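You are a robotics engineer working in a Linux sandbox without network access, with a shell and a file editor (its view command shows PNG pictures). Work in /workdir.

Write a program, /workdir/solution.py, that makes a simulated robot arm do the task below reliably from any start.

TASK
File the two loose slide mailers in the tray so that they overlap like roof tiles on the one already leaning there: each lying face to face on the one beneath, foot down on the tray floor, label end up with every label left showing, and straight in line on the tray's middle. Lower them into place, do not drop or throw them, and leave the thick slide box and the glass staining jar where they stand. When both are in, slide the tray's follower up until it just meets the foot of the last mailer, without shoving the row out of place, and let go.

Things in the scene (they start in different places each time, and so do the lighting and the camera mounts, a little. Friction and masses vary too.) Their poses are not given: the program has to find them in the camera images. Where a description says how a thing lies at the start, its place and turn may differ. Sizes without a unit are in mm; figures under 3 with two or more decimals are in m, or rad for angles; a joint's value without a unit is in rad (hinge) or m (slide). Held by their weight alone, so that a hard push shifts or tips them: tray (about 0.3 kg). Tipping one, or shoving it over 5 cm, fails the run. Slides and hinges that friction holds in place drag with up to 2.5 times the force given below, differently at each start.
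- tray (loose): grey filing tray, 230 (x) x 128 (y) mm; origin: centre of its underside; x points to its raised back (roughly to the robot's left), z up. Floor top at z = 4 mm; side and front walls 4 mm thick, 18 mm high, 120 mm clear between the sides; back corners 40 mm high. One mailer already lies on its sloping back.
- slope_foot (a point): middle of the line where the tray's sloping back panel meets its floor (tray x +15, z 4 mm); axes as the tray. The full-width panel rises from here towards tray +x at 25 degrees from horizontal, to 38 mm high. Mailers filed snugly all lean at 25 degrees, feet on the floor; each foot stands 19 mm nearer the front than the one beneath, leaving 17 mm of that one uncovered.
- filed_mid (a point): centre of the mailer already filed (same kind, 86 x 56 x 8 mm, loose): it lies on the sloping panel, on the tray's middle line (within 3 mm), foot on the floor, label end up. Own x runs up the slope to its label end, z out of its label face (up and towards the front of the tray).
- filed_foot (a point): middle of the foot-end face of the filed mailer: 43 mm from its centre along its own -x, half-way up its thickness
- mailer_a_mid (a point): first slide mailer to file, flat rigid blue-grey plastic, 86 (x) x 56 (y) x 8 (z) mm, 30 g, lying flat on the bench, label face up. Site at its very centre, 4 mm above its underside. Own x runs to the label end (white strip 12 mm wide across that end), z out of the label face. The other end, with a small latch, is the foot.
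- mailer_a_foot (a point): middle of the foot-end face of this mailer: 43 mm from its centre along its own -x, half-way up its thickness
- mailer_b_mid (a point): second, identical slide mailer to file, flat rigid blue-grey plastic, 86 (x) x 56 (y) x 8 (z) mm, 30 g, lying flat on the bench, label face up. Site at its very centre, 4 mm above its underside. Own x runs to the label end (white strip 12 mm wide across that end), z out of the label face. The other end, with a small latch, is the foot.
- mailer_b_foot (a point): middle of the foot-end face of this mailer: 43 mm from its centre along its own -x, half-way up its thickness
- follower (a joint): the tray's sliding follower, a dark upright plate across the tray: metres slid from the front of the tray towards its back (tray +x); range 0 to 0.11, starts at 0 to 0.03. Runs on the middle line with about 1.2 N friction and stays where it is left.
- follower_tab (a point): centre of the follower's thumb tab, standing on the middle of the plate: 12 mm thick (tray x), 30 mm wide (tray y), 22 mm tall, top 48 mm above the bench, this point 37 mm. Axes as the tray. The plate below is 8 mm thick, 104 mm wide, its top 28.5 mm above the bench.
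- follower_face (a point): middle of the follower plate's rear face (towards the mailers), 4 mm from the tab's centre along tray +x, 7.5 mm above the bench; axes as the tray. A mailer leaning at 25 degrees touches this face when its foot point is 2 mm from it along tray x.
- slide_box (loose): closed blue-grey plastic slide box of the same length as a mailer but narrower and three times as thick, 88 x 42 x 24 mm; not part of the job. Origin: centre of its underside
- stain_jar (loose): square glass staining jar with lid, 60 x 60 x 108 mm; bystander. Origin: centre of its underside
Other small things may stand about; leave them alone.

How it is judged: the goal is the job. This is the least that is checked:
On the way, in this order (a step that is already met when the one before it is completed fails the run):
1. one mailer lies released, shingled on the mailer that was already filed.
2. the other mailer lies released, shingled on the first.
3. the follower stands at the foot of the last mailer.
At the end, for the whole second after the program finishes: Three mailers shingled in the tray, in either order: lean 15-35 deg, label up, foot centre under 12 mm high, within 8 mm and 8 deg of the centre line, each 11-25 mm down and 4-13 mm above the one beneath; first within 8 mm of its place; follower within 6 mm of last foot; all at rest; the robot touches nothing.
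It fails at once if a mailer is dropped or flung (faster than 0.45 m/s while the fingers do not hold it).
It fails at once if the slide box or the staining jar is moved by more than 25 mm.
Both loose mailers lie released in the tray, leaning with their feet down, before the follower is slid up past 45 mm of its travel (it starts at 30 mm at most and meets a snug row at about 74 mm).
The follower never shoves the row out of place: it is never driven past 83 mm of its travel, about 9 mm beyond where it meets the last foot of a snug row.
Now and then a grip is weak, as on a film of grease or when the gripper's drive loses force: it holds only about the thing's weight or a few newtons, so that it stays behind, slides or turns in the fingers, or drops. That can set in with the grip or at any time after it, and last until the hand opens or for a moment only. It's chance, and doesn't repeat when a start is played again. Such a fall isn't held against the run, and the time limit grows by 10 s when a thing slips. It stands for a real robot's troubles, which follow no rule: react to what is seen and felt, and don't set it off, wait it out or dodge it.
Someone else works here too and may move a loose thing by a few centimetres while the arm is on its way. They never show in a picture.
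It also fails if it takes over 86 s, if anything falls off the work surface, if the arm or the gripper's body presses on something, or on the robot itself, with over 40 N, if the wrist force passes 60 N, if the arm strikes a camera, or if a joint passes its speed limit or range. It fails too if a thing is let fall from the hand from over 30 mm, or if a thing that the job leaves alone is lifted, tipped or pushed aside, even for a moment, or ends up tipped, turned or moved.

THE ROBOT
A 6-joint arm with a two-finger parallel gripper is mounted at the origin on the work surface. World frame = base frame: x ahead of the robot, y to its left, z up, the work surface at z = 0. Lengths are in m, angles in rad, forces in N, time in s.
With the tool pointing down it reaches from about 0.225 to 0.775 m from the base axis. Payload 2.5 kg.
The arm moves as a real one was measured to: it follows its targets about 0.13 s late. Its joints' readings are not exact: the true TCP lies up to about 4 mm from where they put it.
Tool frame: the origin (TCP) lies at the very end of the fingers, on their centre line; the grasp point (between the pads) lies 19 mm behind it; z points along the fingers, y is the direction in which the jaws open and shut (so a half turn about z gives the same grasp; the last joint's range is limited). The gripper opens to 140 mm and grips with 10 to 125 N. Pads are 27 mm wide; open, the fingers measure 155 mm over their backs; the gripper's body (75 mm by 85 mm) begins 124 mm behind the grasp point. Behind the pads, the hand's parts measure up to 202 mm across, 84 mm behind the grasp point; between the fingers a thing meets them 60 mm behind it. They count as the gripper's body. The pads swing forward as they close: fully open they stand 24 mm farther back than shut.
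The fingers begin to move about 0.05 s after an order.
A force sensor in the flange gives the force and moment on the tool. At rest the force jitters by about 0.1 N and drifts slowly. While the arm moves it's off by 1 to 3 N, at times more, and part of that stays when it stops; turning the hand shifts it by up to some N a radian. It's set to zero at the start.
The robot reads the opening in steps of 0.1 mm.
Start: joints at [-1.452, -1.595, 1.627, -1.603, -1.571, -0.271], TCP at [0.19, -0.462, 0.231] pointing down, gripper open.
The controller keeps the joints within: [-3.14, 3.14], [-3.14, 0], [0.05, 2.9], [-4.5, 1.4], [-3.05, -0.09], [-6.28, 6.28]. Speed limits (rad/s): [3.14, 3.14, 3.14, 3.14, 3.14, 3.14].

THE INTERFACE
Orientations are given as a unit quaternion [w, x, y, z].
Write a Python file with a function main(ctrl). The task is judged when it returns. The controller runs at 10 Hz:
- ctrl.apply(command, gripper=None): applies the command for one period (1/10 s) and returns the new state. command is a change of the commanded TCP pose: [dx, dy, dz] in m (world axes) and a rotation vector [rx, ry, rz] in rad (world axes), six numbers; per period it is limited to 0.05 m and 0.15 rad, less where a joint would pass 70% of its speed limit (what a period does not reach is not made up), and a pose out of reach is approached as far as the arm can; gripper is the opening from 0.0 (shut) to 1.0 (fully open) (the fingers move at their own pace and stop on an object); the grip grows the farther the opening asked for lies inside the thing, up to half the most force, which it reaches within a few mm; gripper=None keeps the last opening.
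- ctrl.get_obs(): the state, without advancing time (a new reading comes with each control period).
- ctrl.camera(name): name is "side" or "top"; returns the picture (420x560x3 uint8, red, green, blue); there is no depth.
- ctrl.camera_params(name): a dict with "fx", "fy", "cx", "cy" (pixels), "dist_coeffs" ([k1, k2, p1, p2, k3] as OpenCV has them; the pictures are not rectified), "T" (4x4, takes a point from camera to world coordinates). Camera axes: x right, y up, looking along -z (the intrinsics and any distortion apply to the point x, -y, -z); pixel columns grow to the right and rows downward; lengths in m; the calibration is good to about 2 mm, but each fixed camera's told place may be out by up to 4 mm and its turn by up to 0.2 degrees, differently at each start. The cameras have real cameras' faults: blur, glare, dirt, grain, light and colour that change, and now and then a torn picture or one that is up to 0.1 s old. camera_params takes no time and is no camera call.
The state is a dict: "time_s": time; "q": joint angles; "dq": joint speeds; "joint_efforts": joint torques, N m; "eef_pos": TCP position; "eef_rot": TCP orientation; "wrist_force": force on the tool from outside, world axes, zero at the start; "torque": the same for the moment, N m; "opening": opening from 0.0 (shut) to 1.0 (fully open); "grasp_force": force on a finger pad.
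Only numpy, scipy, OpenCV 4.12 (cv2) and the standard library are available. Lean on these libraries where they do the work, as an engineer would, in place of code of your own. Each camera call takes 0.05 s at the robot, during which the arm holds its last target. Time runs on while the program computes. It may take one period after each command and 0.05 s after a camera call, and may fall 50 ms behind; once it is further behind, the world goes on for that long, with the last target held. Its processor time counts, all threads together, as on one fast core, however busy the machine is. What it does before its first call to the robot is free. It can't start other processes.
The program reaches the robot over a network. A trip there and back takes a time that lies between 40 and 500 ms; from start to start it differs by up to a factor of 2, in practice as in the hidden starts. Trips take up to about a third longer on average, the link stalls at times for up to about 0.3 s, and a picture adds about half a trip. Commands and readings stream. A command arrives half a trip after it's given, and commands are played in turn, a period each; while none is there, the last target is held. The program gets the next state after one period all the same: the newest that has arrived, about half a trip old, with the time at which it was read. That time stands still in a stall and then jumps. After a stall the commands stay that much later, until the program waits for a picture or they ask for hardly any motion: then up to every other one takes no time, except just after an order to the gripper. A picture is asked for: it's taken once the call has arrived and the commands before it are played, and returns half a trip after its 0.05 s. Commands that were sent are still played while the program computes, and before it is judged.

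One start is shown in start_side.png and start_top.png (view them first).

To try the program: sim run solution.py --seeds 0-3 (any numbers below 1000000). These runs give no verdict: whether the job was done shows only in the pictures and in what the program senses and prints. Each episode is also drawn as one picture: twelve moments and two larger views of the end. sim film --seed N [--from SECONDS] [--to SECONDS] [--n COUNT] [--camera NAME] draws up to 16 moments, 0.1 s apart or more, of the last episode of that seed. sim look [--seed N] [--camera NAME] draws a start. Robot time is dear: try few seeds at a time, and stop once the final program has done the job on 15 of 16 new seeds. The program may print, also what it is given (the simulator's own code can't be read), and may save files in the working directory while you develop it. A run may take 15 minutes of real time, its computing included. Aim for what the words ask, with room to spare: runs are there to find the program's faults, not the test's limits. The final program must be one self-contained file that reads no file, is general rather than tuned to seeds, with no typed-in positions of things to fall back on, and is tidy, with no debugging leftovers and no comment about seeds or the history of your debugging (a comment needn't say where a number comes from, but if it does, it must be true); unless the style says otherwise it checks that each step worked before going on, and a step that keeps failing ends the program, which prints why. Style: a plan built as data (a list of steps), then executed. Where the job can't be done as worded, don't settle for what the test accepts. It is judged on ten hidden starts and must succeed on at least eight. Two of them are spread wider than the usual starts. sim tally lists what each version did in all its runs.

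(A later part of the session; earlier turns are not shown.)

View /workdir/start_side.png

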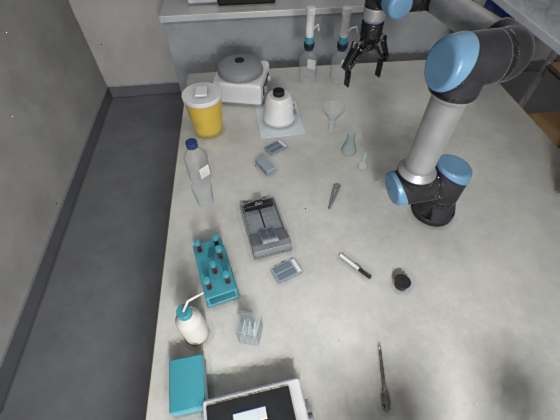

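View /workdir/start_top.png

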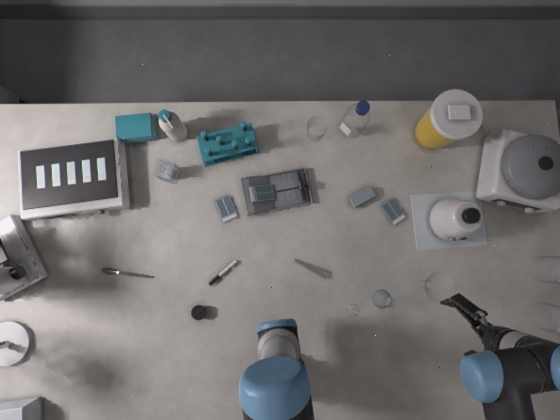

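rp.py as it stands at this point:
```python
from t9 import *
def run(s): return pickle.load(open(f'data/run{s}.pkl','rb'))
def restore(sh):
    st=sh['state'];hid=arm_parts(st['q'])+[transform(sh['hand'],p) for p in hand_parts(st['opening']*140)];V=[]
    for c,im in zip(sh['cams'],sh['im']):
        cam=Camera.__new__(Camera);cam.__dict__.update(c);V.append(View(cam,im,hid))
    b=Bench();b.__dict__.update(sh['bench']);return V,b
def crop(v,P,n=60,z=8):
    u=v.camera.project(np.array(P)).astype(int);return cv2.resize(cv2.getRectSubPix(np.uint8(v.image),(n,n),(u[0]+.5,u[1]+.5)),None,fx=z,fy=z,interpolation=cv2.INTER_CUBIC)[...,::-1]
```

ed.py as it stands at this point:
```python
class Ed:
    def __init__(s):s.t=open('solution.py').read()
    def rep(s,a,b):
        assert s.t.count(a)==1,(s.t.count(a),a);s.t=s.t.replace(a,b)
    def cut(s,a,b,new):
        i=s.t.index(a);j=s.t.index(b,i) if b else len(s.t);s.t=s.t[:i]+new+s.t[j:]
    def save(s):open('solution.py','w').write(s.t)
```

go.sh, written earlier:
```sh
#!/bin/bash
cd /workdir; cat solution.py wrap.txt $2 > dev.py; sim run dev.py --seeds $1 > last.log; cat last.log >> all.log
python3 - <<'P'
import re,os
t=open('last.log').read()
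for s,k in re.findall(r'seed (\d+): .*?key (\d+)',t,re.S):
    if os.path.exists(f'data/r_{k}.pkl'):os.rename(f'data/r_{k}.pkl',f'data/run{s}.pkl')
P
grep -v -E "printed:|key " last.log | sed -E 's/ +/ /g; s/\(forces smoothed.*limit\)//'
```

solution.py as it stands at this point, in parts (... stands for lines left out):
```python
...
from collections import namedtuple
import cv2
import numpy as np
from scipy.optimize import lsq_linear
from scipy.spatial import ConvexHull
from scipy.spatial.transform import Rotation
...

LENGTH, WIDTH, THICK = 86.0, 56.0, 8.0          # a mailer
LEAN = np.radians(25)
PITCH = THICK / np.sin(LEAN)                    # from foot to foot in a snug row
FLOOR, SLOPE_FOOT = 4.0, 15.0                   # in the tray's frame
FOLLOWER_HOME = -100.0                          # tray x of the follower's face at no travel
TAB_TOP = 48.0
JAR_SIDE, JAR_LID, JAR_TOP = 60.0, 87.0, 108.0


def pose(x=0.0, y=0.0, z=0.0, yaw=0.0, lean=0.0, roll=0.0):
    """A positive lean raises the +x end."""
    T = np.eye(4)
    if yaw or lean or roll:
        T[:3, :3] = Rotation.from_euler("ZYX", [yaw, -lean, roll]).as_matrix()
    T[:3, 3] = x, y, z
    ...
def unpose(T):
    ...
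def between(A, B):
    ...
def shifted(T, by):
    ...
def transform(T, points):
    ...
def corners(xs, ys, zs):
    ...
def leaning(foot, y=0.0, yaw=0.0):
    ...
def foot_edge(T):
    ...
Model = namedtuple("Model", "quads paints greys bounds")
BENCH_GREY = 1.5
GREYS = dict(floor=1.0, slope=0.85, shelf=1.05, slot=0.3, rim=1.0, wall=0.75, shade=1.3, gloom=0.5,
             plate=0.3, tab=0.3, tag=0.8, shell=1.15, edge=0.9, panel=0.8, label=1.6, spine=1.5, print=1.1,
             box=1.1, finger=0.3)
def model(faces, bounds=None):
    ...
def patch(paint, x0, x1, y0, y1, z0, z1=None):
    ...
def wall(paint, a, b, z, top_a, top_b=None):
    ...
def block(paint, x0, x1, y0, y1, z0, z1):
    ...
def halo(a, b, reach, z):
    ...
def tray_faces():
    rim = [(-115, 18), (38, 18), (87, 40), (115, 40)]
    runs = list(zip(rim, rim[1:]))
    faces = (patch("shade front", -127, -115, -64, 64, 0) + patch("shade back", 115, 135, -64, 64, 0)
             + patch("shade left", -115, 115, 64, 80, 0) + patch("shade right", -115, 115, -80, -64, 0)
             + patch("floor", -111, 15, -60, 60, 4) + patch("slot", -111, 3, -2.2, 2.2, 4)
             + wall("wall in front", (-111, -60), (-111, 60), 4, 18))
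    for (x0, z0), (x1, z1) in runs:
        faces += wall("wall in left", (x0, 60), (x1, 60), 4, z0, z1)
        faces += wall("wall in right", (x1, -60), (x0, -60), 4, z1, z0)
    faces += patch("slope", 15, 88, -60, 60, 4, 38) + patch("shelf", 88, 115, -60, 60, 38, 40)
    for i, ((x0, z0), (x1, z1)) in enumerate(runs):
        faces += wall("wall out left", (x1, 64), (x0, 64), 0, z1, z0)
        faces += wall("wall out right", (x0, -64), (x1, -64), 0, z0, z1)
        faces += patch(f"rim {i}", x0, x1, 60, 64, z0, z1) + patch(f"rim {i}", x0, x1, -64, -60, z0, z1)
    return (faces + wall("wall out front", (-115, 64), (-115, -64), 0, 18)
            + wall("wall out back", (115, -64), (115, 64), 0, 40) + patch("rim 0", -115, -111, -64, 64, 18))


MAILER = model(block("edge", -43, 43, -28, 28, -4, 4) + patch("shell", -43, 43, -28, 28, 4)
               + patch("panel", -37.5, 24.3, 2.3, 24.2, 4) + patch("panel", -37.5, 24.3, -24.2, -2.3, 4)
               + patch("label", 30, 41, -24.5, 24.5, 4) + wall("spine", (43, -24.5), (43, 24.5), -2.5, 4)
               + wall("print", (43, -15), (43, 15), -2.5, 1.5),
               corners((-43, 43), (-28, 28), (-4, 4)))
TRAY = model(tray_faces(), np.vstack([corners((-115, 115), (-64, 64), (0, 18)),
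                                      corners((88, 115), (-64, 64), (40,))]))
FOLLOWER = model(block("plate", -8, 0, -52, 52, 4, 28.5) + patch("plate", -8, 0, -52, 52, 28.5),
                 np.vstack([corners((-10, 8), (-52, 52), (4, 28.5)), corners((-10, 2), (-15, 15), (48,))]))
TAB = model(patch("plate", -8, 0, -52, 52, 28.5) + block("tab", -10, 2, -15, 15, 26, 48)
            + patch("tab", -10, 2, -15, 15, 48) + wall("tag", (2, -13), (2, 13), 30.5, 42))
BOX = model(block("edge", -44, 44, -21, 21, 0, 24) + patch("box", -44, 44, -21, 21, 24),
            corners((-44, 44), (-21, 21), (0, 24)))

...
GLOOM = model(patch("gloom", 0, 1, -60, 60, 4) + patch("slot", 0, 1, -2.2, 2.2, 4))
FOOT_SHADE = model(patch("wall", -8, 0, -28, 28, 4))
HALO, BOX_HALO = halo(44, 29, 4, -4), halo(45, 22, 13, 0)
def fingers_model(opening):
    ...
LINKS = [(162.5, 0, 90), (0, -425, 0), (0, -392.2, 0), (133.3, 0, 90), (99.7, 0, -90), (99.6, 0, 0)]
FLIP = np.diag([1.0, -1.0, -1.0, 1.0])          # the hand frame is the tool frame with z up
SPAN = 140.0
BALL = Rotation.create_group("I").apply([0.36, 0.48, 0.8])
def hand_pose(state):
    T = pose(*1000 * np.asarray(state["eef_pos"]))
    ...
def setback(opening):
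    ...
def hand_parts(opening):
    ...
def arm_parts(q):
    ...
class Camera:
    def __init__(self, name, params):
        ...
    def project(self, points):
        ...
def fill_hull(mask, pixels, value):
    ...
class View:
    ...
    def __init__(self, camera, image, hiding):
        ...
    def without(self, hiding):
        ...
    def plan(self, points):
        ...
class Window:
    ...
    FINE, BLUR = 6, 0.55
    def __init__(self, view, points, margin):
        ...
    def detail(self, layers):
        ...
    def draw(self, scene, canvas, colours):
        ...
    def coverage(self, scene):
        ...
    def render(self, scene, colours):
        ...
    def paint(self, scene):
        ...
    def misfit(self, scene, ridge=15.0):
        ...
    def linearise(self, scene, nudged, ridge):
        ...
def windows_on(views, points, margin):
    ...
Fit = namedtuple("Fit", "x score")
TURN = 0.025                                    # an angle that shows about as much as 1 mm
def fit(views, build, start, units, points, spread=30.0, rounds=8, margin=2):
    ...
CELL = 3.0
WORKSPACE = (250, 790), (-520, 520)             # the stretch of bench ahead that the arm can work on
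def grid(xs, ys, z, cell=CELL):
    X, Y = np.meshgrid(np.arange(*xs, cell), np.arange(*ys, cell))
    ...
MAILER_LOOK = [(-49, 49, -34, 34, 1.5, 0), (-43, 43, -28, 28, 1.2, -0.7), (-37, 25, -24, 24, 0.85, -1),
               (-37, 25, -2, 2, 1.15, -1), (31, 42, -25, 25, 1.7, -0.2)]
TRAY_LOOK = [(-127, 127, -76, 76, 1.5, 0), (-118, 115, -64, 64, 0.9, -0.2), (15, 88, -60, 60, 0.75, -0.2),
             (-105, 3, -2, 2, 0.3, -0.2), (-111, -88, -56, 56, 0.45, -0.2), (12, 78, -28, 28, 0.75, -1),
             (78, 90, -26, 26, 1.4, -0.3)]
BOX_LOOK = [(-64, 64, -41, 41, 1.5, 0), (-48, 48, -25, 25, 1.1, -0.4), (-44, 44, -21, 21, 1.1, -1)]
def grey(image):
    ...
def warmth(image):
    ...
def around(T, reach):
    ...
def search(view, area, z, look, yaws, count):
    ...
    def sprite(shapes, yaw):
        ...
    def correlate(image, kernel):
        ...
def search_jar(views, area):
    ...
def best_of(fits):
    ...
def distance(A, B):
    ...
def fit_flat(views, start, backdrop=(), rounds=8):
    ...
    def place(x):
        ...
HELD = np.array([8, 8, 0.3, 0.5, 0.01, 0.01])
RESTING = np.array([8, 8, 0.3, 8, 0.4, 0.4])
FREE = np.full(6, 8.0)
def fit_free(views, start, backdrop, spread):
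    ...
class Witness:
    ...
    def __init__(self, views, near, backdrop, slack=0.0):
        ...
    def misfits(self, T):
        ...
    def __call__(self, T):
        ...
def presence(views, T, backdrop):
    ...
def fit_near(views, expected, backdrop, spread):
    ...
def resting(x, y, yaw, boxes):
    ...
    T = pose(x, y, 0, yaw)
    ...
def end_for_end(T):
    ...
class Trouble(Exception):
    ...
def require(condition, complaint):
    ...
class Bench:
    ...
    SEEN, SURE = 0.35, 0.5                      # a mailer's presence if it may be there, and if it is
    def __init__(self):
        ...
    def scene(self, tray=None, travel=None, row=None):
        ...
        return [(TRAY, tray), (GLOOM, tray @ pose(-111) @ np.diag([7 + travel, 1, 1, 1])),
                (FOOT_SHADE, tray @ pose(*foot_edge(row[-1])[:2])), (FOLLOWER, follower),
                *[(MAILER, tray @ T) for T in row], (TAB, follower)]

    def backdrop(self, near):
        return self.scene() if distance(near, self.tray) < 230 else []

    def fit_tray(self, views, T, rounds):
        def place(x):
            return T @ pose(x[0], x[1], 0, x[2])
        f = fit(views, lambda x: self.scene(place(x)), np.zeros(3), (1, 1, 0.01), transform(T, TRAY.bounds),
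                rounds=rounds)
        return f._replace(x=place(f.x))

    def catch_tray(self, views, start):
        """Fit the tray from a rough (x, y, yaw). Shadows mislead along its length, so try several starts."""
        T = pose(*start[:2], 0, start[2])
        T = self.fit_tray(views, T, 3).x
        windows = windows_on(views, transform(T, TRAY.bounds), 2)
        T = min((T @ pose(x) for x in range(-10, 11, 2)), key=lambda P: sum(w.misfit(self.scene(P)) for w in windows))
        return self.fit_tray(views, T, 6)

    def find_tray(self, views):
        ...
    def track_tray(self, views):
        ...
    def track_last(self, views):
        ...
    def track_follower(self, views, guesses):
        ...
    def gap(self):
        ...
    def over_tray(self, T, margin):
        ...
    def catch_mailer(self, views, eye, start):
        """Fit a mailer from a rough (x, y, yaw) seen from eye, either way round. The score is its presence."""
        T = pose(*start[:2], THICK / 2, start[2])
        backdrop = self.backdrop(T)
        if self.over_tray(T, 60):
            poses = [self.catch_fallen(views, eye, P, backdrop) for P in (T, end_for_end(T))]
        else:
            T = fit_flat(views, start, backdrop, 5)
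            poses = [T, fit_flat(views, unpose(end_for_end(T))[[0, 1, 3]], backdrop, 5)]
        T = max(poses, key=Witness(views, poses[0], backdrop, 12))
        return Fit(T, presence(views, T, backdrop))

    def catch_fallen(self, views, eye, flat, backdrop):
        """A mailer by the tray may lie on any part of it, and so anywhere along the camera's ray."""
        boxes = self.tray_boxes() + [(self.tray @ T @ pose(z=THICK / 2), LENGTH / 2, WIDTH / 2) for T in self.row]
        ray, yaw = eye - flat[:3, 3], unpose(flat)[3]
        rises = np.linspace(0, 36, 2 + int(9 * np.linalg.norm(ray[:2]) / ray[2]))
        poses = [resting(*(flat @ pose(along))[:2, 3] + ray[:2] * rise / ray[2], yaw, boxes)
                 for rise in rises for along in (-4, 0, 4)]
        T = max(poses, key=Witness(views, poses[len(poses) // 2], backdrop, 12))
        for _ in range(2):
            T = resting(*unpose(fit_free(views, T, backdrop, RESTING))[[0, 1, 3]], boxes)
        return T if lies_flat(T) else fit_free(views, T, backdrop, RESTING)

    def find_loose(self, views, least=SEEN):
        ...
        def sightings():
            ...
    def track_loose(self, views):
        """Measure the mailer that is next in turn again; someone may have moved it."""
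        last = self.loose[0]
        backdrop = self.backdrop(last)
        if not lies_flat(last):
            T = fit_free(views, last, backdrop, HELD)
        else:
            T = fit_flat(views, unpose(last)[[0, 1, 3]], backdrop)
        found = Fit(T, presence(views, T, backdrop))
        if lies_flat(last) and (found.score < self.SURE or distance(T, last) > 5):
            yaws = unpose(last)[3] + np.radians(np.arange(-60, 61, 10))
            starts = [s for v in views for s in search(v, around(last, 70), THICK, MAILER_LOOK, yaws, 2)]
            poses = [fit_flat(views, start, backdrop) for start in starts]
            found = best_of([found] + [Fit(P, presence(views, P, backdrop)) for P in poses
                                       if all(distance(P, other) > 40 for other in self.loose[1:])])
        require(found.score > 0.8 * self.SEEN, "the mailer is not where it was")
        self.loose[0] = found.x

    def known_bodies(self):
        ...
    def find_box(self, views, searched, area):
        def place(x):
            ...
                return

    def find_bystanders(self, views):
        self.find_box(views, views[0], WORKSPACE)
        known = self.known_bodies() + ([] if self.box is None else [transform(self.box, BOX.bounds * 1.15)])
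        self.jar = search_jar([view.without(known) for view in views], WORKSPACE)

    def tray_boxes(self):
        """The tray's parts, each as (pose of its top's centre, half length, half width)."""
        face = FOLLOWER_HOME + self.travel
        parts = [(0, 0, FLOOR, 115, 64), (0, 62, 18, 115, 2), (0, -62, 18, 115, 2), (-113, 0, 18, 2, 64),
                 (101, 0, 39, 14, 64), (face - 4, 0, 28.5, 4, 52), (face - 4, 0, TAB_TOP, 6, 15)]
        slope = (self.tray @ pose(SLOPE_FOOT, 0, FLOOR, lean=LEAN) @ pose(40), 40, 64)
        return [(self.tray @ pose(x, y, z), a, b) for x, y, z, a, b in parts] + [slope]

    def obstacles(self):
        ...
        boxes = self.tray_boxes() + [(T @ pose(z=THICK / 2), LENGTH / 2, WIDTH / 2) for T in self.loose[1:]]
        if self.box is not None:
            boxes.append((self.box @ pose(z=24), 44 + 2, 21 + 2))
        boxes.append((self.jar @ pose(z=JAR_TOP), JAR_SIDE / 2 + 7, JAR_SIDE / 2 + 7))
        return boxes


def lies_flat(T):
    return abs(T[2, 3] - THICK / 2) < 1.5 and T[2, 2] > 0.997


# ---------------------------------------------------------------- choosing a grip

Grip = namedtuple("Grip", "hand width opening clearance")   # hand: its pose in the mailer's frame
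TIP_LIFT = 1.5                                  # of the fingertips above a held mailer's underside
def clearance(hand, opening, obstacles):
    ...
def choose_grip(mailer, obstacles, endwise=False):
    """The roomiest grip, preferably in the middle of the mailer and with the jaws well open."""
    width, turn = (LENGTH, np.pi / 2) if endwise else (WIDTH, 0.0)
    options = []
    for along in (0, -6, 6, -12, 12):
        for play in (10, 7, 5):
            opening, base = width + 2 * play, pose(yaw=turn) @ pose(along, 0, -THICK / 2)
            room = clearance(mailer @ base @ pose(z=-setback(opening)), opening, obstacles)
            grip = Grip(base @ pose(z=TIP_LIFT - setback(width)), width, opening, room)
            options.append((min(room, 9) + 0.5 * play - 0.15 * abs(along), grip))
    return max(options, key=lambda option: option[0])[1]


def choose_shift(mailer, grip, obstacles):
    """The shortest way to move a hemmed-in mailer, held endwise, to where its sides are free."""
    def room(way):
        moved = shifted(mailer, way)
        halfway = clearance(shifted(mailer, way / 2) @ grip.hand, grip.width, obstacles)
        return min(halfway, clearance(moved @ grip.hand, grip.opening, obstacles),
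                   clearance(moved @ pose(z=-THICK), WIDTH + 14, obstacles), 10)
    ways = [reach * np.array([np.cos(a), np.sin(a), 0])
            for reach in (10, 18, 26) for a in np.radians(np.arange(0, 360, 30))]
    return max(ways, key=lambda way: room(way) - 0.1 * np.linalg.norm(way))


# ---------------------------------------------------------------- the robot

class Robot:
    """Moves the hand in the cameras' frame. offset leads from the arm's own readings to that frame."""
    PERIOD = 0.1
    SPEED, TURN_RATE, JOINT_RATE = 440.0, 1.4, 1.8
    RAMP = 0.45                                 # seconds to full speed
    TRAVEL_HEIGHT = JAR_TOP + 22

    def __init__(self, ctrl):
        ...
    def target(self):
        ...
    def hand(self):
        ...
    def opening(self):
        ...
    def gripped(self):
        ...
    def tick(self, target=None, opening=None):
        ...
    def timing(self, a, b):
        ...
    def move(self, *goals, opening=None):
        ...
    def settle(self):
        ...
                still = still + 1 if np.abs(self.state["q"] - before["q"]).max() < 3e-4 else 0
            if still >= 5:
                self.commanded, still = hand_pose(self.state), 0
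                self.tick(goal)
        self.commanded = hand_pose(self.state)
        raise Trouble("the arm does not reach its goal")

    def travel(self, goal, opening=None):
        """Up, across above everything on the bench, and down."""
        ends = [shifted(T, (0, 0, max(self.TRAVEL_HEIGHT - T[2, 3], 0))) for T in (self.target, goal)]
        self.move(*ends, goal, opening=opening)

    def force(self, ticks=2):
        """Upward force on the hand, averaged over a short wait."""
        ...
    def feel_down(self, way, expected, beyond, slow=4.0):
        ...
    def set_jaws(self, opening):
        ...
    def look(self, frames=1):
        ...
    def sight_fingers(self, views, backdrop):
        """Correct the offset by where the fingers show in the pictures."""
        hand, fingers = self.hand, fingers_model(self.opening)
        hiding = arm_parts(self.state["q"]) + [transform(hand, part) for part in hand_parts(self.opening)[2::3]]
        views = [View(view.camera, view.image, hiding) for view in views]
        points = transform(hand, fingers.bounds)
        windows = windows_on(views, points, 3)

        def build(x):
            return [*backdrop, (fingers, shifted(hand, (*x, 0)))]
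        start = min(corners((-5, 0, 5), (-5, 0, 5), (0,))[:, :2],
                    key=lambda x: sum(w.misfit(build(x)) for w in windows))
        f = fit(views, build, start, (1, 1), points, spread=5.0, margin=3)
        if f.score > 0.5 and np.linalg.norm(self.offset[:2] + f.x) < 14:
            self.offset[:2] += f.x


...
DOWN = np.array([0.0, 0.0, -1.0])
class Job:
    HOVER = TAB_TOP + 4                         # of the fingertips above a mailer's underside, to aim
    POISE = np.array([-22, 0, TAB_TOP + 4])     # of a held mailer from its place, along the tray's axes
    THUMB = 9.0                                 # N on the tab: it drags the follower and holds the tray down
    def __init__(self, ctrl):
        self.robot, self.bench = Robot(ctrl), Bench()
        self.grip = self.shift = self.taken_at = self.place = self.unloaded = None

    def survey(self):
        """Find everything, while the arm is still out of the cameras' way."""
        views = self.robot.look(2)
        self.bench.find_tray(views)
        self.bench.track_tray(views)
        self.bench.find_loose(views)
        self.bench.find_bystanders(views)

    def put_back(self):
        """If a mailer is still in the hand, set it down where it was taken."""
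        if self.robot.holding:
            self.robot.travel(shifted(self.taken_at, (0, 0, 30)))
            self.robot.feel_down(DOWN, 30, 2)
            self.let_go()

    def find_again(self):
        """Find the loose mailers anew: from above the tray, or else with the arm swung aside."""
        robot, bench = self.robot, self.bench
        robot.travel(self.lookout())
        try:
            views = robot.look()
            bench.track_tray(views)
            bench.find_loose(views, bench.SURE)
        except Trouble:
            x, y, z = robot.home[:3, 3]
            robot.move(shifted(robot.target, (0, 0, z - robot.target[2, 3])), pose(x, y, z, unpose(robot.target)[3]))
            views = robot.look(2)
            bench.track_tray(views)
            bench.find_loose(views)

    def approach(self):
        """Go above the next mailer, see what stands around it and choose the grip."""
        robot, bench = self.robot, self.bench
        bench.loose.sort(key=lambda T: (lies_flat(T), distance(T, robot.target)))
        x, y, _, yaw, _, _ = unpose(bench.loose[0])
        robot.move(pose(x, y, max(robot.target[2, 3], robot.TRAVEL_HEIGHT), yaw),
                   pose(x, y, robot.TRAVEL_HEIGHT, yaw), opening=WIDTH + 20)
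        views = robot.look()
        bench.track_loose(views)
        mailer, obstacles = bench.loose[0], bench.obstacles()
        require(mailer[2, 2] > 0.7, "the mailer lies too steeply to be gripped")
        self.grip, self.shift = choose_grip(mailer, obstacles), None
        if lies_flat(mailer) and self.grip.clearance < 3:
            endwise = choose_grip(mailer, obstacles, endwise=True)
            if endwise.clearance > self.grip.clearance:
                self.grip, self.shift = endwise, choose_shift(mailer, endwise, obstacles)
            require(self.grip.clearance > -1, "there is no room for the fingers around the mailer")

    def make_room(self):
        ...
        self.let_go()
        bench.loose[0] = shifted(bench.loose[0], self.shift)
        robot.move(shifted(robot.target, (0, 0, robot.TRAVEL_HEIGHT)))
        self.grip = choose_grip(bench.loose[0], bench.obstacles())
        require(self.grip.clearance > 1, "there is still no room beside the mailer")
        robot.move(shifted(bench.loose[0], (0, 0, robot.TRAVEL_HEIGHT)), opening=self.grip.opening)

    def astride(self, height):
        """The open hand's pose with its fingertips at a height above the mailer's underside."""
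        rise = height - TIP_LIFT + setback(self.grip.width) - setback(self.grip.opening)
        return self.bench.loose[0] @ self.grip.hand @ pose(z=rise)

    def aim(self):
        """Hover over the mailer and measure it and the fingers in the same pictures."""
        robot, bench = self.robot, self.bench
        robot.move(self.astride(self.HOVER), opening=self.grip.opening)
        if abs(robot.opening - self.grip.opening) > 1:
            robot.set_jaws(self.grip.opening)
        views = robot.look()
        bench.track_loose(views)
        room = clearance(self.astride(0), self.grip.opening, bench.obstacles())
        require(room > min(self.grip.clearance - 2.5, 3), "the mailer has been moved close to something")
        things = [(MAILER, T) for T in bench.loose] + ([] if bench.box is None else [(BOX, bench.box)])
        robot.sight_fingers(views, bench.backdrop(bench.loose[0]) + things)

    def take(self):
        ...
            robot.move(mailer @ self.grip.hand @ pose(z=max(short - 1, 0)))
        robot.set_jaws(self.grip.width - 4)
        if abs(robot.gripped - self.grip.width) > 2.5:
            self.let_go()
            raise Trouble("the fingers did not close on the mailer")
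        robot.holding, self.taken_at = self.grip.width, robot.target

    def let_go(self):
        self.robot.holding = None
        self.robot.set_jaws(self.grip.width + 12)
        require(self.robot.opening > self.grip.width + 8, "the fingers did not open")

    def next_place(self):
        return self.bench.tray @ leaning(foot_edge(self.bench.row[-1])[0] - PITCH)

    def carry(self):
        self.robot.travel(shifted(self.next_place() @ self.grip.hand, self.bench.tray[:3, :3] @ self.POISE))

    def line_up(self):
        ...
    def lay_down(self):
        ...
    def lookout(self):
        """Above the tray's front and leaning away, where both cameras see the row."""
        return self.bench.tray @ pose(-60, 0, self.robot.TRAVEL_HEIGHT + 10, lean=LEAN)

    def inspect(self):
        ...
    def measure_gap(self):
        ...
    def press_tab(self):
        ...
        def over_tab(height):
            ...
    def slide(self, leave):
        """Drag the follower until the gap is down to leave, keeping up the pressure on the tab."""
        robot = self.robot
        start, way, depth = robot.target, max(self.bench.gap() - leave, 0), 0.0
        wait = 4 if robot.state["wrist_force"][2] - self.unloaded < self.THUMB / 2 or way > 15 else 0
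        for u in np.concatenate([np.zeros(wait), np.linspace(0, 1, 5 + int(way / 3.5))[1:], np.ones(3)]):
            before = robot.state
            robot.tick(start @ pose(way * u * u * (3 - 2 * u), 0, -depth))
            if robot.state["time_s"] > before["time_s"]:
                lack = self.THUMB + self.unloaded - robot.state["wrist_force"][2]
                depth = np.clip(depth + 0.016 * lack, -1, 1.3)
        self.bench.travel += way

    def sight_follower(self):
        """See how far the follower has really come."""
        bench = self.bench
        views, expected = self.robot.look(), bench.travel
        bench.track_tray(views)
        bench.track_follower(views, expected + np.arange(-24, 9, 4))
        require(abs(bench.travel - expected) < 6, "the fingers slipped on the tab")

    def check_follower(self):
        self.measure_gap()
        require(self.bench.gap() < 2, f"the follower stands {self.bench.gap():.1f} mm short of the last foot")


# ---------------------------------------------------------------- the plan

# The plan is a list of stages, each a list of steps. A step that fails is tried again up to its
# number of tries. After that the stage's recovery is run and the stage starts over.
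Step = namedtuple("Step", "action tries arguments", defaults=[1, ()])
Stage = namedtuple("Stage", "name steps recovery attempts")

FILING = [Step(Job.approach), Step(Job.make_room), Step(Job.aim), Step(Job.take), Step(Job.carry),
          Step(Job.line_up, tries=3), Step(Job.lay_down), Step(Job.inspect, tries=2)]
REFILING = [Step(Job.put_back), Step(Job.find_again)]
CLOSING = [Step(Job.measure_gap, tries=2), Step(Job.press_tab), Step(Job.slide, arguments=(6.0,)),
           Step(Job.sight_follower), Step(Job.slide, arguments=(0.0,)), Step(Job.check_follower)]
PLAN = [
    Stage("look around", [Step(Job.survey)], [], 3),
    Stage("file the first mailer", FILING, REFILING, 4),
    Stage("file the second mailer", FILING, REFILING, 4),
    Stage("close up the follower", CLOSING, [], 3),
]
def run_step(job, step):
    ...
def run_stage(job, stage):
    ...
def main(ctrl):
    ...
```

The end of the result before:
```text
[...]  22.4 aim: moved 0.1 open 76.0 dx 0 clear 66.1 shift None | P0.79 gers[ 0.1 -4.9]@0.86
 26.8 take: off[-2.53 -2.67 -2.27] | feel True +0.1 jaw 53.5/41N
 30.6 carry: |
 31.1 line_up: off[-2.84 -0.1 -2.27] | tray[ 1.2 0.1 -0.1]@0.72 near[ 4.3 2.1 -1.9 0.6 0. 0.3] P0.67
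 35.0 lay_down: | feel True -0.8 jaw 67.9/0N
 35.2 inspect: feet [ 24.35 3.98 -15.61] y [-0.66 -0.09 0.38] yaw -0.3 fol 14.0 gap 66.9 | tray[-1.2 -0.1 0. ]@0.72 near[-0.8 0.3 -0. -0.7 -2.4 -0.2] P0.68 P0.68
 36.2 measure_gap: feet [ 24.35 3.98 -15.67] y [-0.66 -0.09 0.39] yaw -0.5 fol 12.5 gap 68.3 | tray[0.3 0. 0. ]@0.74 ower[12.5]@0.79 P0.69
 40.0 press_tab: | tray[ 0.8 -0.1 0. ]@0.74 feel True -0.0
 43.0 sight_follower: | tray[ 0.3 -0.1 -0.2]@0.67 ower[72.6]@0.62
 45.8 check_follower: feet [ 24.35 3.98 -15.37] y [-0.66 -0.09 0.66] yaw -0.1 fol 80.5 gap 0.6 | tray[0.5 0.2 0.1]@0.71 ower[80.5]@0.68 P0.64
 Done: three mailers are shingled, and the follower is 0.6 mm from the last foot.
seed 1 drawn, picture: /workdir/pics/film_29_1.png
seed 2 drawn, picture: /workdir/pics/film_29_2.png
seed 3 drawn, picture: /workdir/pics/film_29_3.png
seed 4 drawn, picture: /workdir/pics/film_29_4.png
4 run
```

```bash
cd /workdir; python3 - <<'E'
from rp import *
ims=[]
R=run(4)['shots'];V,_=restore(R[0]);V1,b=restore(R[1])
for v,w in zip(V,V1):
    v.camera=w.camera;ims+=show(v,b.scene(),transform(b.tray,TRAY.bounds),96,5,5)
    for d in (0,3,6,9,12):
        c=Bench();c.travel=b.travel-d;c.row=[pose(-d)@b.row[0]];T=b.tray@pose(d);f=c.fit_tray([v],T,8);print(v.camera.name,d,round(Window(v,transform(b.tray@pose(5),TRAY.bounds),3).misfit(c.scene(T))),between(b.tray,f.x)[0,3].round(1),round(f.score,2))
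for s in (1,2,3,4):
  V,b=restore(run(s)['shots'][-1])
  for v in V:ims.append(crop(v,(b.tray@b.row[-1])[:3,3],60,8))
cv2.imwrite('z1.png',vis.tile(ims,4))
E
```

View /workdir/z1.png

```text
top 0 201581 -0.7 0.64
top 3 177574 3.6 0.72
top 6 179338 4.5 0.74
top 9 205569 6.5 0.72
top 12 236822 8.0 0.67
side 0 223986 0.2 0.77
side 3 213306 3.2 0.76
side 6 196661 6.7 0.77
side 9 190347 8.9 0.79
side 12 217260 10.2 0.77
```

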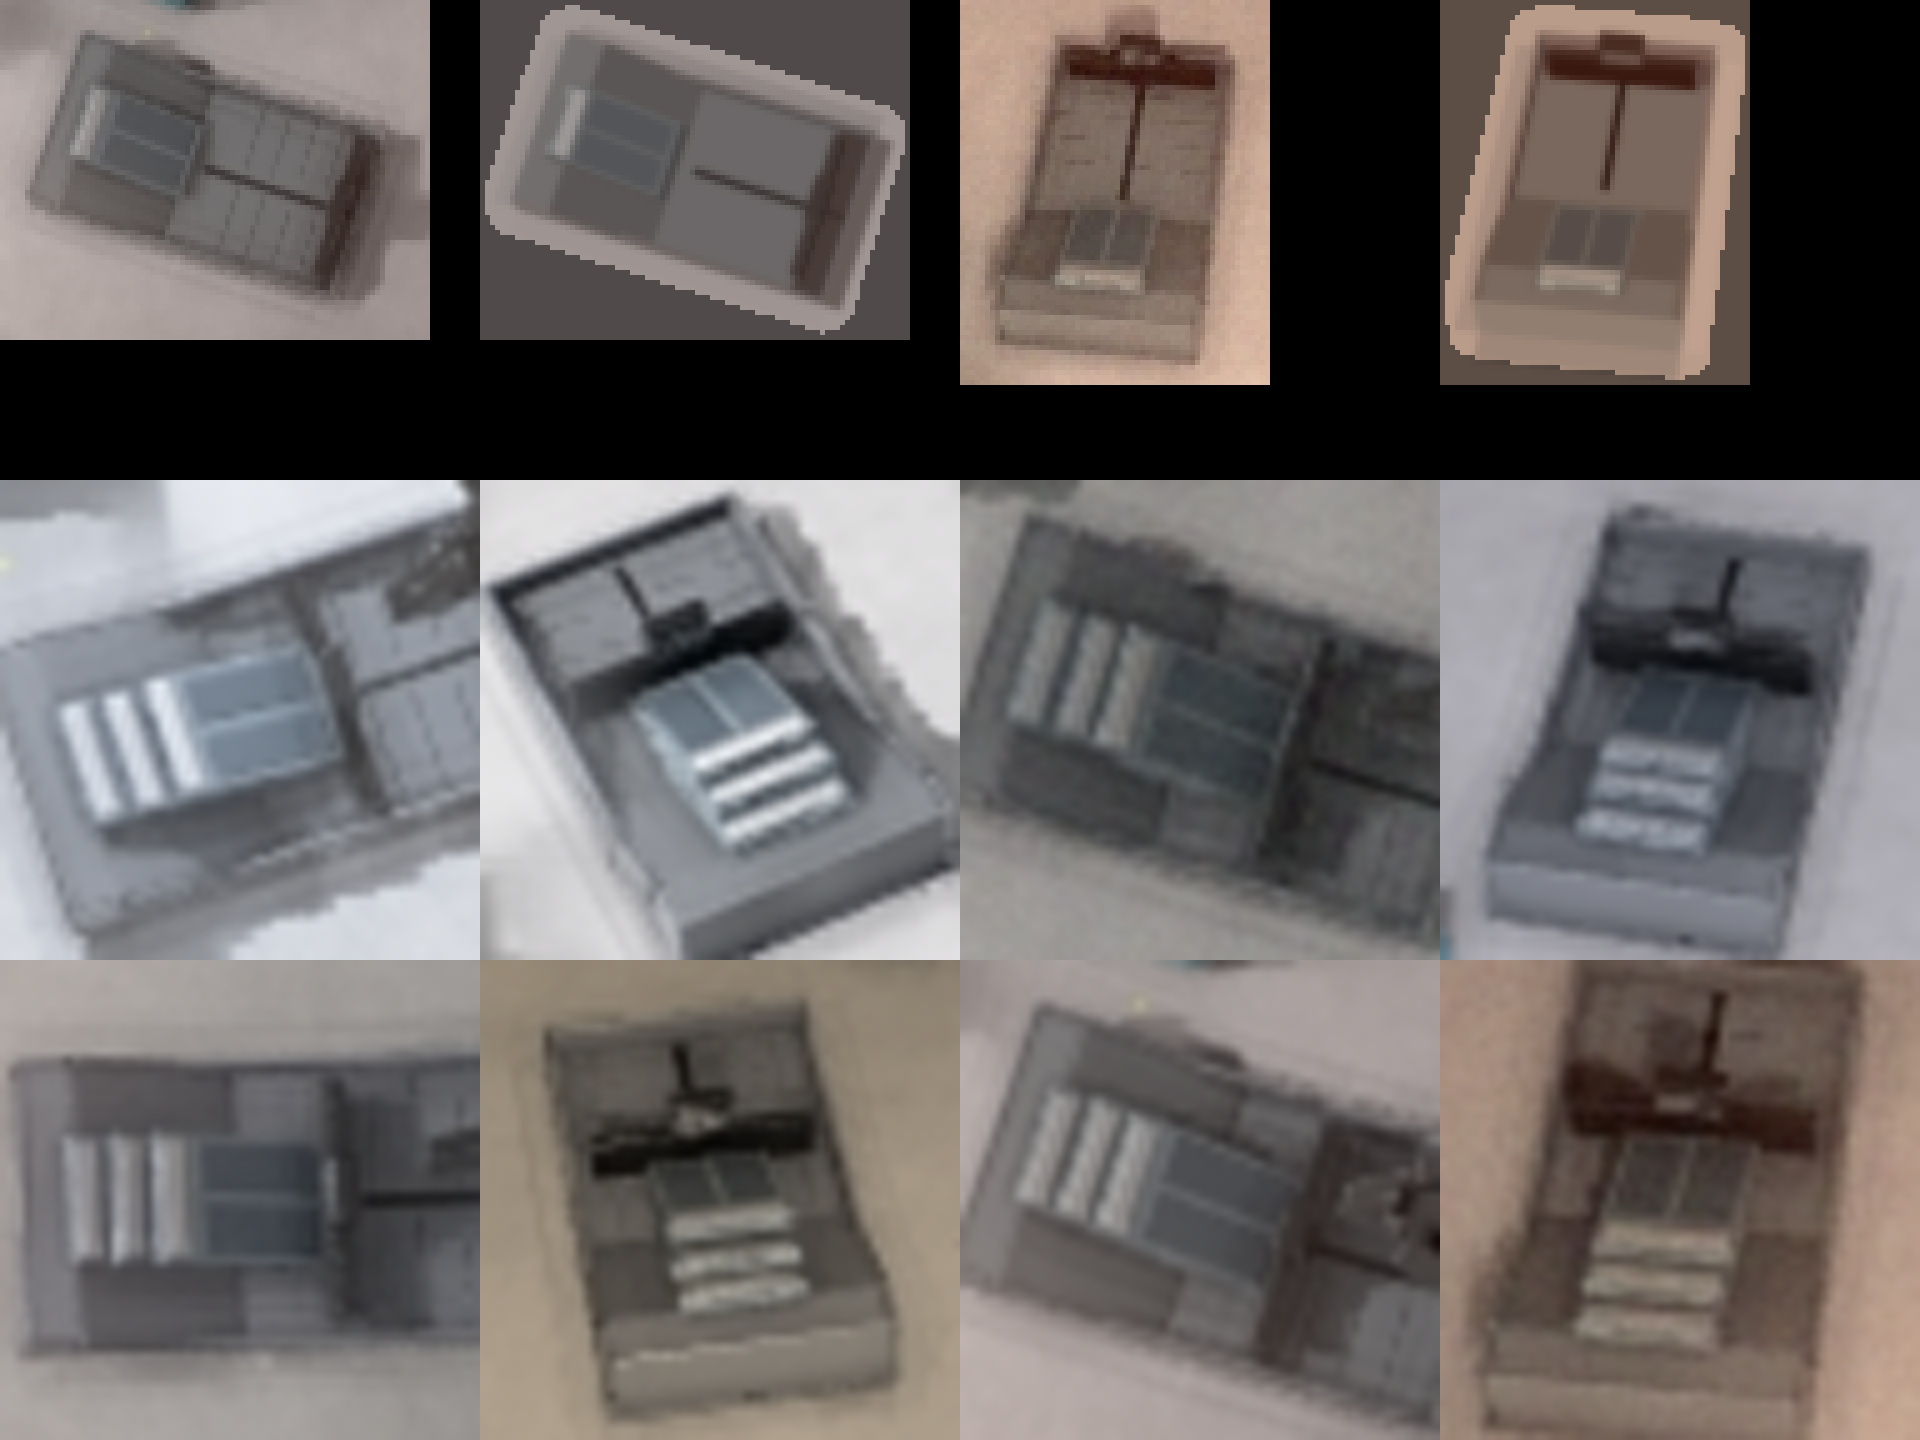

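```bash
cd /workdir; python3 - <<'E'
from ed import *
e=Ed()
e.rep('''    def fit_tray(self, views, T, rounds):
''','''    def fit_tray(self, views, T, rounds):
        """The fit's x is the tray's pose."""
''')
e.rep('transform(T, TRAY.bounds),\n','transform(T, TRAY_CORE),\n');e.rep('transform(T, TRAY.bounds), 2)','transform(T, TRAY_CORE), 2)')
e.rep('FOLLOWER = model(',"TRAY_CORE = TRAY.bounds.clip(-62, None, where=[True, False, False], out=TRAY.bounds.copy())\nFOLLOWER = model(")
e.cut('TRAY_CORE = ','FOLLOWER = model(',"TRAY_CORE = np.maximum(TRAY.bounds, (-60, -64, 0))      # without the end at which the follower starts\n")
e.rep('''        return self.scene() if distance(near, self.tray) < 230 else []''','''        return ((self.scene() if distance(near, self.tray) < 230 else [])
                + ([(BOX, self.box)] if self.by_box(near) else []))

    def by_box(self, T):
        return self.box is not None and distance(T, self.box) < 85''')
e.rep('if self.over_tray(T, 60):','if self.over_tray(T, 55) or self.by_box(T):')
e.rep("A mailer by the tray may lie on any part of it, and so","A mailer by the tray or the box may lie on them, and so")
e.rep('boxes = self.tray_boxes() + [(self.tray @ T @ pose(z=THICK / 2), LENGTH / 2, WIDTH / 2) for T in self.row]','boxes = self.supports()')
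e.cut('    def tray_boxes','\n\ndef lies_flat','''    def supports(self):
        """Blocks that a mailer may lie on, each as (pose of its top's centre, half length, half width)."""
        face = FOLLOWER_HOME + self.travel
        parts = [(0, 0, FLOOR, 115, 64), (0, 62, 18, 115, 2), (0, -62, 18, 115, 2), (-113, 0, 18, 2, 64),
                 (101, 0, 39, 14, 64), (face - 4, 0, 28.5, 4, 52), (face - 4, 0, TAB_TOP, 6, 15)]
        return ([(self.tray @ pose(x, y, z), a, b) for x, y, z, a, b in parts]
                + [(self.tray @ pose(SLOPE_FOOT, 0, FLOOR, lean=LEAN) @ pose(40), 40, 64)]
                + [(self.tray @ T @ pose(z=THICK / 2), LENGTH / 2, WIDTH / 2) for T in self.row]
                + ([] if self.box is None else [(self.box @ pose(z=24), 44, 21)]))

    def obstacles(self):
        """Blocks that the hand must keep clear of while it takes the next mailer; bystanders get a margin."""
        return (self.supports() + [(T @ pose(z=THICK / 2), LENGTH / 2, WIDTH / 2) for T in self.loose[1:]]
                + ([] if self.box is None else [(self.box @ pose(z=24), 44 + 3, 21 + 3)])
                + [(self.jar @ pose(z=JAR_TOP), JAR_SIDE / 2 + 7, JAR_SIDE / 2 + 7)])

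    def carry_height(self, a, b):
        """As low as the tray allows, in case the mailer slips; but over the jar if the way is near it."""
        way = np.linspace(a[:2, 3], b[:2, 3], 30)
        return TRAVEL_HEIGHT if np.linalg.norm(way - self.jar[:2, 3], axis=1).min() < 135 else TAB_TOP + 27
''')
e.rep('    TRAVEL_HEIGHT = JAR_TOP + 22\n','');e.t=e.t.replace('self.robot.TRAVEL_HEIGHT','TRAVEL_HEIGHT').replace('robot.TRAVEL_HEIGHT','TRAVEL_HEIGHT')
e.rep('87.0, 108.0\n','87.0, 108.0\nTRAVEL_HEIGHT = JAR_TOP + 22\n')
e.rep('''def travel(self, goal, opening=None):
        """Up, across above everything on the bench, and down."""''','''def travel(self, goal, height=TRAVEL_HEIGHT, opening=None):
        """Up, across and down."""''');e.rep('self.TRAVEL_HEIGHT - T','height - T')
e.rep('''        if not lies_flat(last):
            T = fit_free(views, last, backdrop, HELD)
        else:
            T = fit_flat(views, unpose(last)[[0, 1, 3]], backdrop)
''','''        T = fit_flat(views, unpose(last)[[0, 1, 3]], backdrop) if lies_flat(last) else last
''')
e.rep('for along in (0, -6, 6, -12, 12):','for along in np.arange(-4, 5) * (4 if endwise else 7):')
e.rep('pose(z=-setback(opening)), opening','pose(z=5 - setback(opening)), opening')
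e.rep('min(room, 9) + 0.5 * play - 0.15 * abs(along)','min(room, 9) + min(room, 3) + 0.5 * play - 0.2 * abs(along)')
e.rep('f.score > 0.5 and np.linalg','f.score > 0.65 and np.linalg')
e.cut('        self.grip, self.shift = choose_grip','    def astride','''        self.grip = choose_grip(mailer, obstacles)
        if self.grip.clearance < 2.5:
            self.grip = max(self.grip, choose_grip(mailer, obstacles, endwise=True), key=lambda g: g.clearance)
        require(self.grip.clearance > -1, "there is no room for the fingers around the mailer")

    def make_room(self):
        """If something stands close beside the mailer, take it by its ends and set it down clear."""
        robot, bench = self.robot, self.bench
        if self.grip.width == WIDTH:
            return
        self.aim()
        self.straddle()
        self.close()
        if lies_flat(bench.loose[0]):
            self.berth = shifted(bench.loose[0], choose_shift(bench.loose[0], self.grip, bench.obstacles()))
            robot.travel(shifted(self.berth @ self.grip.hand, (0, 0, 3)), robot.target[2, 3] + 3)
            robot.feel_down(DOWN, 3, 1)
            self.let_go()
            bench.loose[0] = self.berth
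        else:
            self.put_back(6)
        robot.move(shifted(robot.target, (0, 0, TRAVEL_HEIGHT)))
        self.grip = choose_grip(bench.loose[0], bench.obstacles())
        require(self.grip.clearance > 1, "there is still no room beside the mailer")
        robot.move(shifted(bench.loose[0], (0, 0, TRAVEL_HEIGHT)), opening=self.grip.opening)

''')
e.rep('''    def put_back(self):
        """If a mailer is still in the hand, set it down where it was taken."""''','''    def put_back(self, wary_from=30):
        """If a mailer is still in the hand, set it down where it last lay on the bench."""''')
e.rep('''shifted(self.taken_at, (0, 0, 30)))
            self.robot.feel_down(DOWN, 30, 2)
            self.let_go()
''','''shifted(self.berth @ self.grip.hand, (0, 0, wary_from)))
            self.robot.feel_down(DOWN, wary_from, 2)
            self.let_go()
            self.bench.loose[0] = self.berth
''')
e.rep('''        self.grip = self.shift = self.taken_at = self.place = self.unloaded = None
''','''        self.grip = None
        self.berth = None                       # where the mailer in work last lay flat on the bench
        self.place = None                       # the hand's pose that puts it on the row
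        self.unloaded = None                    # the force reading before the tab is pressed
''')
e.cut('        things = [(MAILER, T)','    def let_go','''        robot.sight_fingers(views, bench.backdrop(bench.loose[0]) + [(MAILER, T) for T in bench.loose])

    def straddle(self):
        """Feel for the bench on both sides of the mailer, and rise so that the fingers close just above it."""
        robot, mailer = self.robot, self.bench.loose[0]
        start = THICK + 4 if self.grip.clearance > 3 else 28
        robot.move(self.astride(self.HOVER), self.astride(start))
        if lies_flat(mailer):
            require(robot.feel_down(DOWN, start, 7), "the fingers did not meet the bench")
            error = robot.target[2, 3] - self.astride(0)[2, 3]
            require(abs(robot.offset[2] - error) < 6, "the fingers landed on something")
            robot.offset[2] -= error
            self.berth = mailer
        else:
            robot.feel_down(-mailer[:3, 2], start, 0)
            short = between(self.astride(0), robot.target)[2, 3]
            require(short < 5, "the fingers landed on something")
            self.grip = self.grip._replace(hand=self.grip.hand @ pose(z=max(short - 1, 0)))
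        robot.move(mailer @ self.grip.hand)

    def close(self):
        robot = self.robot
        robot.set_jaws(self.grip.width - 4)
        width, force = robot.gripped, robot.state["grasp_force"]
        if abs(width - self.grip.width) > 2.5 or force < 12:
            self.let_go()
            raise Trouble(f"no firm grip ({width:.1f} mm, {force:.0f} N)")
        robot.holding = self.grip.width

''')
e.rep('''        self.robot.travel(shifted(self.next_place() @ self.grip.hand, self.bench.tray[:3, :3] @ self.POISE))
''','''        robot, bench = self.robot, self.bench
        goal = shifted(self.next_place() @ self.grip.hand, bench.tray[:3, :3] @ self.POISE)
        robot.travel(goal, max(bench.carry_height(robot.target, goal), robot.target[2, 3] + 55))
''')
e.rep('[0] - PITCH)','[0] - PITCH + self.NUDGE)')
e.rep('    THUMB = ','    NUDGE = 0.6                                 # up the slope, as a mailer settles a little when let go\n    THUMB = ')
e.rep('''"the fingers slipped on the tab")
''','''"the fingers slipped on the tab")
        bench.travel = (bench.travel + expected) / 2
''')
e.rep('max(self.bench.gap() - leave, 0), 0.0','max(min(self.bench.gap(), 79 - self.bench.travel) - leave, 0), 0.0')
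e.cut('FILING = [','REFILING','''FILING = [Step(Job.approach), Step(Job.make_room), Step(Job.aim), Step(Job.straddle), Step(Job.close, tries=2),
          Step(Job.carry), Step(Job.line_up, tries=3), Step(Job.lay_down), Step(Job.inspect, tries=2)]
''')
e.save()
w=open('wrap.txt').read()
w=w.replace("shift {job.shift}","").replace("'take'","'straddle'").replace("if n == 'survey' and","if n in ('survey', 'find_again') and")
open('wrap.txt','w').write(w)
E
python3 t6.py | grep -E "^[0-9]" | cut -c1-60; ./go.sh 122;./go.sh 132; ./go.sh 116
```

```text
seed 122: ran (43.99 s, 1.66 s of it while the program computed)
 peaks : {'wrist_N': 13.04, 'joint_speed': 0.5}; upsets: ['mailer_a was moved 25 mm at 18.6 s']
 0.4 survey: tray[505.6 -18.3 78.1] foot[15.13 -0.22] fol 0.8 [ 449. -312.4 4. 108.9 -0. 0. ] [567.8 334.4 4. 63.3 -0. 0. ] | ower[0.8]@0.91 tray[-0.4 0.1 -0.1]@0.84
 4.8 approach: moved 0.5 open 76.0 dx 0 clear 61.2 | P0.83
 6.0 aim: moved 0.2 open 76.0 dx 0 clear 61.2 | P0.86 gers[-5.7 -2. ]@0.95
 9.1 straddle: off[-5.68 -2.05 -2.45] | feel True -2.5
 10.3 s, close: no firm grip (56.0 mm, 5 N)
 10.9 close: | jaw 55.6/5N jaw 67.9/0N jaw 53.5/41N
 12.8 carry: |
 13.2 line_up: off[-5.36 -1.74 -2.45] | tray[ 0. 0.1 -0.1]@0.84 near[ 0.7 -0.5 -0.2 -0.2 -0. -0.1] P0.81
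 17.2 lay_down: | feel True -0.4 jaw 67.9/0N
 17.5 inspect: feet [15.13 -4.42] y [0.17 0.22] yaw 0.2 fol 0.8 gap 91.2 | tray[-0.3 -0.1 0.1]@0.85 near[ 0.4 0.4 1.7 -0. -1.7 0.3] P0.76 P0.76
 19.7 approach: moved 24.1 open 76.0 dx 0 clear 8.5 | P0.16 P0.81 P0.14
 20.9 aim: moved 0.1 open 76.0 dx 0 clear 8.5 | P0.81 gers[ 2. -2.9]@0.92
 24.5 straddle: off[-3.34 -4.63 -2.53] | feel True -0.1
 25.3 close: | jaw 53.5/41N
 27.7 carry: |
 28.2 line_up: off[-4.11 -3.34 -2.53] | tray[ 0.6 0.1 -0.1]@0.84 near[ 2.1 2. -0.6 0.3 0. 0.1] P0.82
 31.9 lay_down: | feel True -1.0 jaw 67.9/0N
 32.1 inspect: feet [ 15.13 -4.42 -23.76] y [0.17 0.22 0.55] yaw -0.4 fol 0.8 gap 71.8 | tray[ 0. -0.1 0.1]@0.84 near[ 0.7 0.8 2. -0.6 -1.8 0.8] P0.77 P0.77
 32.9 measure_gap: feet [ 15.13 -4.42 -24.12] y [0.17 0.22 0.61] yaw -0.5 fol 0.4 gap 71.9 | tray[ 0.4 -0. 0. ]@0.83 ower[0.4]@0.90 P0.76
 36.6 press_tab: | tray[ 0.1 0. -0. ]@0.83 feel True +0.4
 39.7 sight_follower: | tray[-0.1 -0.1 -0. ]@0.83 ower[65.2]@0.85
 42.5 check_follower: feet [ 15.13 -4.42 -23.07] y [0.17 0.22 1.08] yaw 0.4 fol 71.7 gap 1.7 | tray[0.5 0.2 0. ]@0.81 ower[71.7]@0.86 P0.69
 Done: three mailers are shingled, and the follower is 1.7 mm from the last foot.
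seed 122 drawn, picture: /workdir/pics/film_30_122.png
1 run
seed 132: ran (45.67 s, 1.42 s of it while the program computed)
 peaks : {'wrist_N': 11.41, 'joint_speed': 0.58}
 0.5 survey: tray[571.4 87.4 105.2] foot[15.2 1. ] fol 26.7 [ 552.2 -353.6 4. -152. -0. 0. ] [588.7 365.5 4. 80.4 -0. 0. ] | ower[26.7]@0.85 tray[-0.4 0.1 -0. ]@0.80
 3.7 approach: moved 0.2 open 76.0 dx 0 clear 81.1 | P0.84
 4.9 aim: moved 0.6 open 76.0 dx 0 clear 81.1 | P0.86 gers[-1.2 2.9]@0.94
 8.1 straddle: off[-1.2 2.94 -2.56] | feel True -2.6
 8.9 close: | jaw 53.5/41N
 11.5 carry: |
 12.1 line_up: off[-1.41 1.17 -2.56] | tray[ 0.2 -0.5 0.2]@0.79 near[-2.9 1.3 1.6 0.1 -0. 0.1] P0.81
 15.8 lay_down: | feel True -1.7 jaw 67.9/0N
 16.1 inspect: feet [15.2 -3.86] y [0.95 0.08] yaw 0.1 fol 26.7 gap 66.1 | tray[-0.4 0.4 -0.1]@0.78 near[ 0. 0.2 1.2 -0.5 -1.1 2. ] P0.74 P0.74
 21.6 approach: moved 0.9 open 76.0 dx -21 clear 9.6 | P0.78
 22.8 aim: moved 0.1 open 76.0 dx -21 clear 9.6 | P0.78 gers[ 0.6 -2.6]@0.90
 26.6 straddle: off[-0.82 -1.42 -2.6 ] | feel True -0.0
 27.4 close: | jaw 53.5/41N
 29.7 carry: |
 30.2 line_up: off[-1.46 -0.3 -2.6 ] | tray[ 0.6 0. -0.1]@0.79 near[ 2.3 0.7 -1. -0.2 0. -0.1] P0.76
 33.9 lay_down: | feel True -1.0 jaw 67.9/0N
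 34.2 inspect: feet [ 15.2 -3.86 -22.97] y [0.95 0.08 0.26] yaw -0.5 fol 26.7 gap 46.8 | tray[-0.1 -0. 0.1]@0.80 near[ 0.2 0.2 1.5 -0.2 -1.6 -0.1] P0.73 P0.73
 35.1 measure_gap: feet [ 15.2 -3.86 -23.11] y [0.95 0.08 0.39] yaw -0.5 fol 26.5 gap 46.8 | tray[ 0.2 -0.1 0. ]@0.79 ower[26.5]@0.85 P0.71
 38.8 press_tab: | tray[ 0.1 -0. -0.1]@0.82 feel True +0.3
 41.2 sight_follower: | tray[-0.3 -0.1 0.1]@0.83 ower[66.8]@0.85
 44.2 check_follower: feet [ 15.2 -3.86 -22.69] y [0.95 0.08 0.7 ] yaw -0.4 fol 73.1 gap 0.6 | tray[ 0.5 0.2 -0. ]@0.78 ower[73.1]@0.87 P0.66
 Done: three mailers are shingled, and the follower is 0.6 mm from the last foot.
seed 132 drawn, picture: /workdir/pics/film_31_132.png
1 run
seed 116: ran (42.23 s, 1.6 s of it while the program computed)
 peaks : {'wrist_N': 14.22, 'joint_speed': 0.46}
 0.4 survey: tray[463.1 -55.6 107.7] foot[15.22 1.04] fol 16.0 [ 564.8 -229.3 4. 5.5 -0. 0. ] [ 326.6 328.4 4. -159. -0. 0. ] | ower[16.]@0.89 tray[-0.3 0.1 -0.1]@0.76
 3.5 approach: moved 0.2 open 76.0 dx 0 clear 33.9 | P0.90
 4.6 aim: moved 0.1 open 76.0 dx 0 clear 33.9 | P0.84 gers[-4.8 3.7]@0.86
 7.7 straddle: off[-4.85 3.65 -2.42] | feel True -2.4
 8.5 close: | jaw 53.5/41N
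 10.9 carry: |
 11.4 line_up: off[-4.64 2.97 -2.42] | tray[ 0.1 -0.4 0.3]@0.79 near[-1.3 0. 0.5 -0.3 0. -0.2] P0.75
 15.4 lay_down: | feel True -0.5 jaw 67.9/0N
 15.7 inspect: feet [15.22 -3.49] y [ 1.01 -0.07] yaw 0.1 fol 16.0 gap 77.1 | tray[-0.1 0.3 -0.3]@0.75 near[-0.9 -0.1 0.1 0.4 -0.7 -0.1] P0.75 P0.75
 18.1 approach: moved 0.3 open 76.0 dx 0 clear 222.0 | P0.82
 19.3 aim: moved 0.4 open 76.0 dx 0 clear 222.0 | P0.85 gers[ 1.9 -4. ]@0.94
 22.9 straddle: off[-2.77 -1.04 -2.32] | feel True +0.1
 23.7 close: | jaw 53.5/41N
 26.1 carry: |
 26.6 line_up: off[-3.7 0.88 -2.32] | tray[ 0.1 -0.2 0.2]@0.78 near[ 3.8 0.6 -1.9 -0.9 0. -0.4] P0.76
 30.5 lay_down: | feel True -0.5 jaw 67.9/0N
 30.7 inspect: feet [ 15.22 -3.49 -22.47] y [ 1.01 -0.07 -0.02] yaw 0.2 fol 16.0 gap 58.1 | tray[-0. 0.1 -0.1]@0.77 near[-0.2 -0.2 0.8 0.5 -0.8 -0.6] P0.73 P0.73
 31.5 measure_gap: feet [ 15.22 -3.49 -22.57] y [ 1.01 -0.07 -0. ] yaw 0.3 fol 16.0 gap 57.9 | tray[ 0.1 -0. -0. ]@0.79 ower[16.]@0.89 P0.74
 35.1 press_tab: | tray[ 0. -0.1 0. ]@0.79 feel True +0.1
 38.0 sight_follower: | tray[-0.2 -0.2 0.2]@0.79 ower[63.6]@0.82
 40.8 check_follower: feet [ 15.22 -3.49 -22.55] y [ 1.01 -0.07 -0. ] yaw 0.4 fol 73.1 gap 0.8 | tray[ 0.2 0. -0.1]@0.79 ower[73.1]@0.86 P0.68
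 Done: three mailers are shingled, and the follower is 0.8 mm from the last foot.
seed 116 drawn, picture: /workdir/pics/film_32_116.png
1 run
Traceback (most recent call last):
  File "/workdir/t6.py", line 22, in <module>
    print(s,'foot',f0[:2],foot_edge(b.row[0])[:2],'fol %.1f'%b.travel,'t %.2f %.2f'%(t1-t0,t2-t1),'cands',np.array([b.settle_mailer(V,c).score for c in search(V[0], WORKSPACE, THICK, MAILER_LOOK, np.radians(np.arange(0, 360, 12)), 6)]))
                                                                                                                    ^^^^^^^^^^^^^^^
AttributeError: 'Bench' object has no attribute 'settle_mailer'
```

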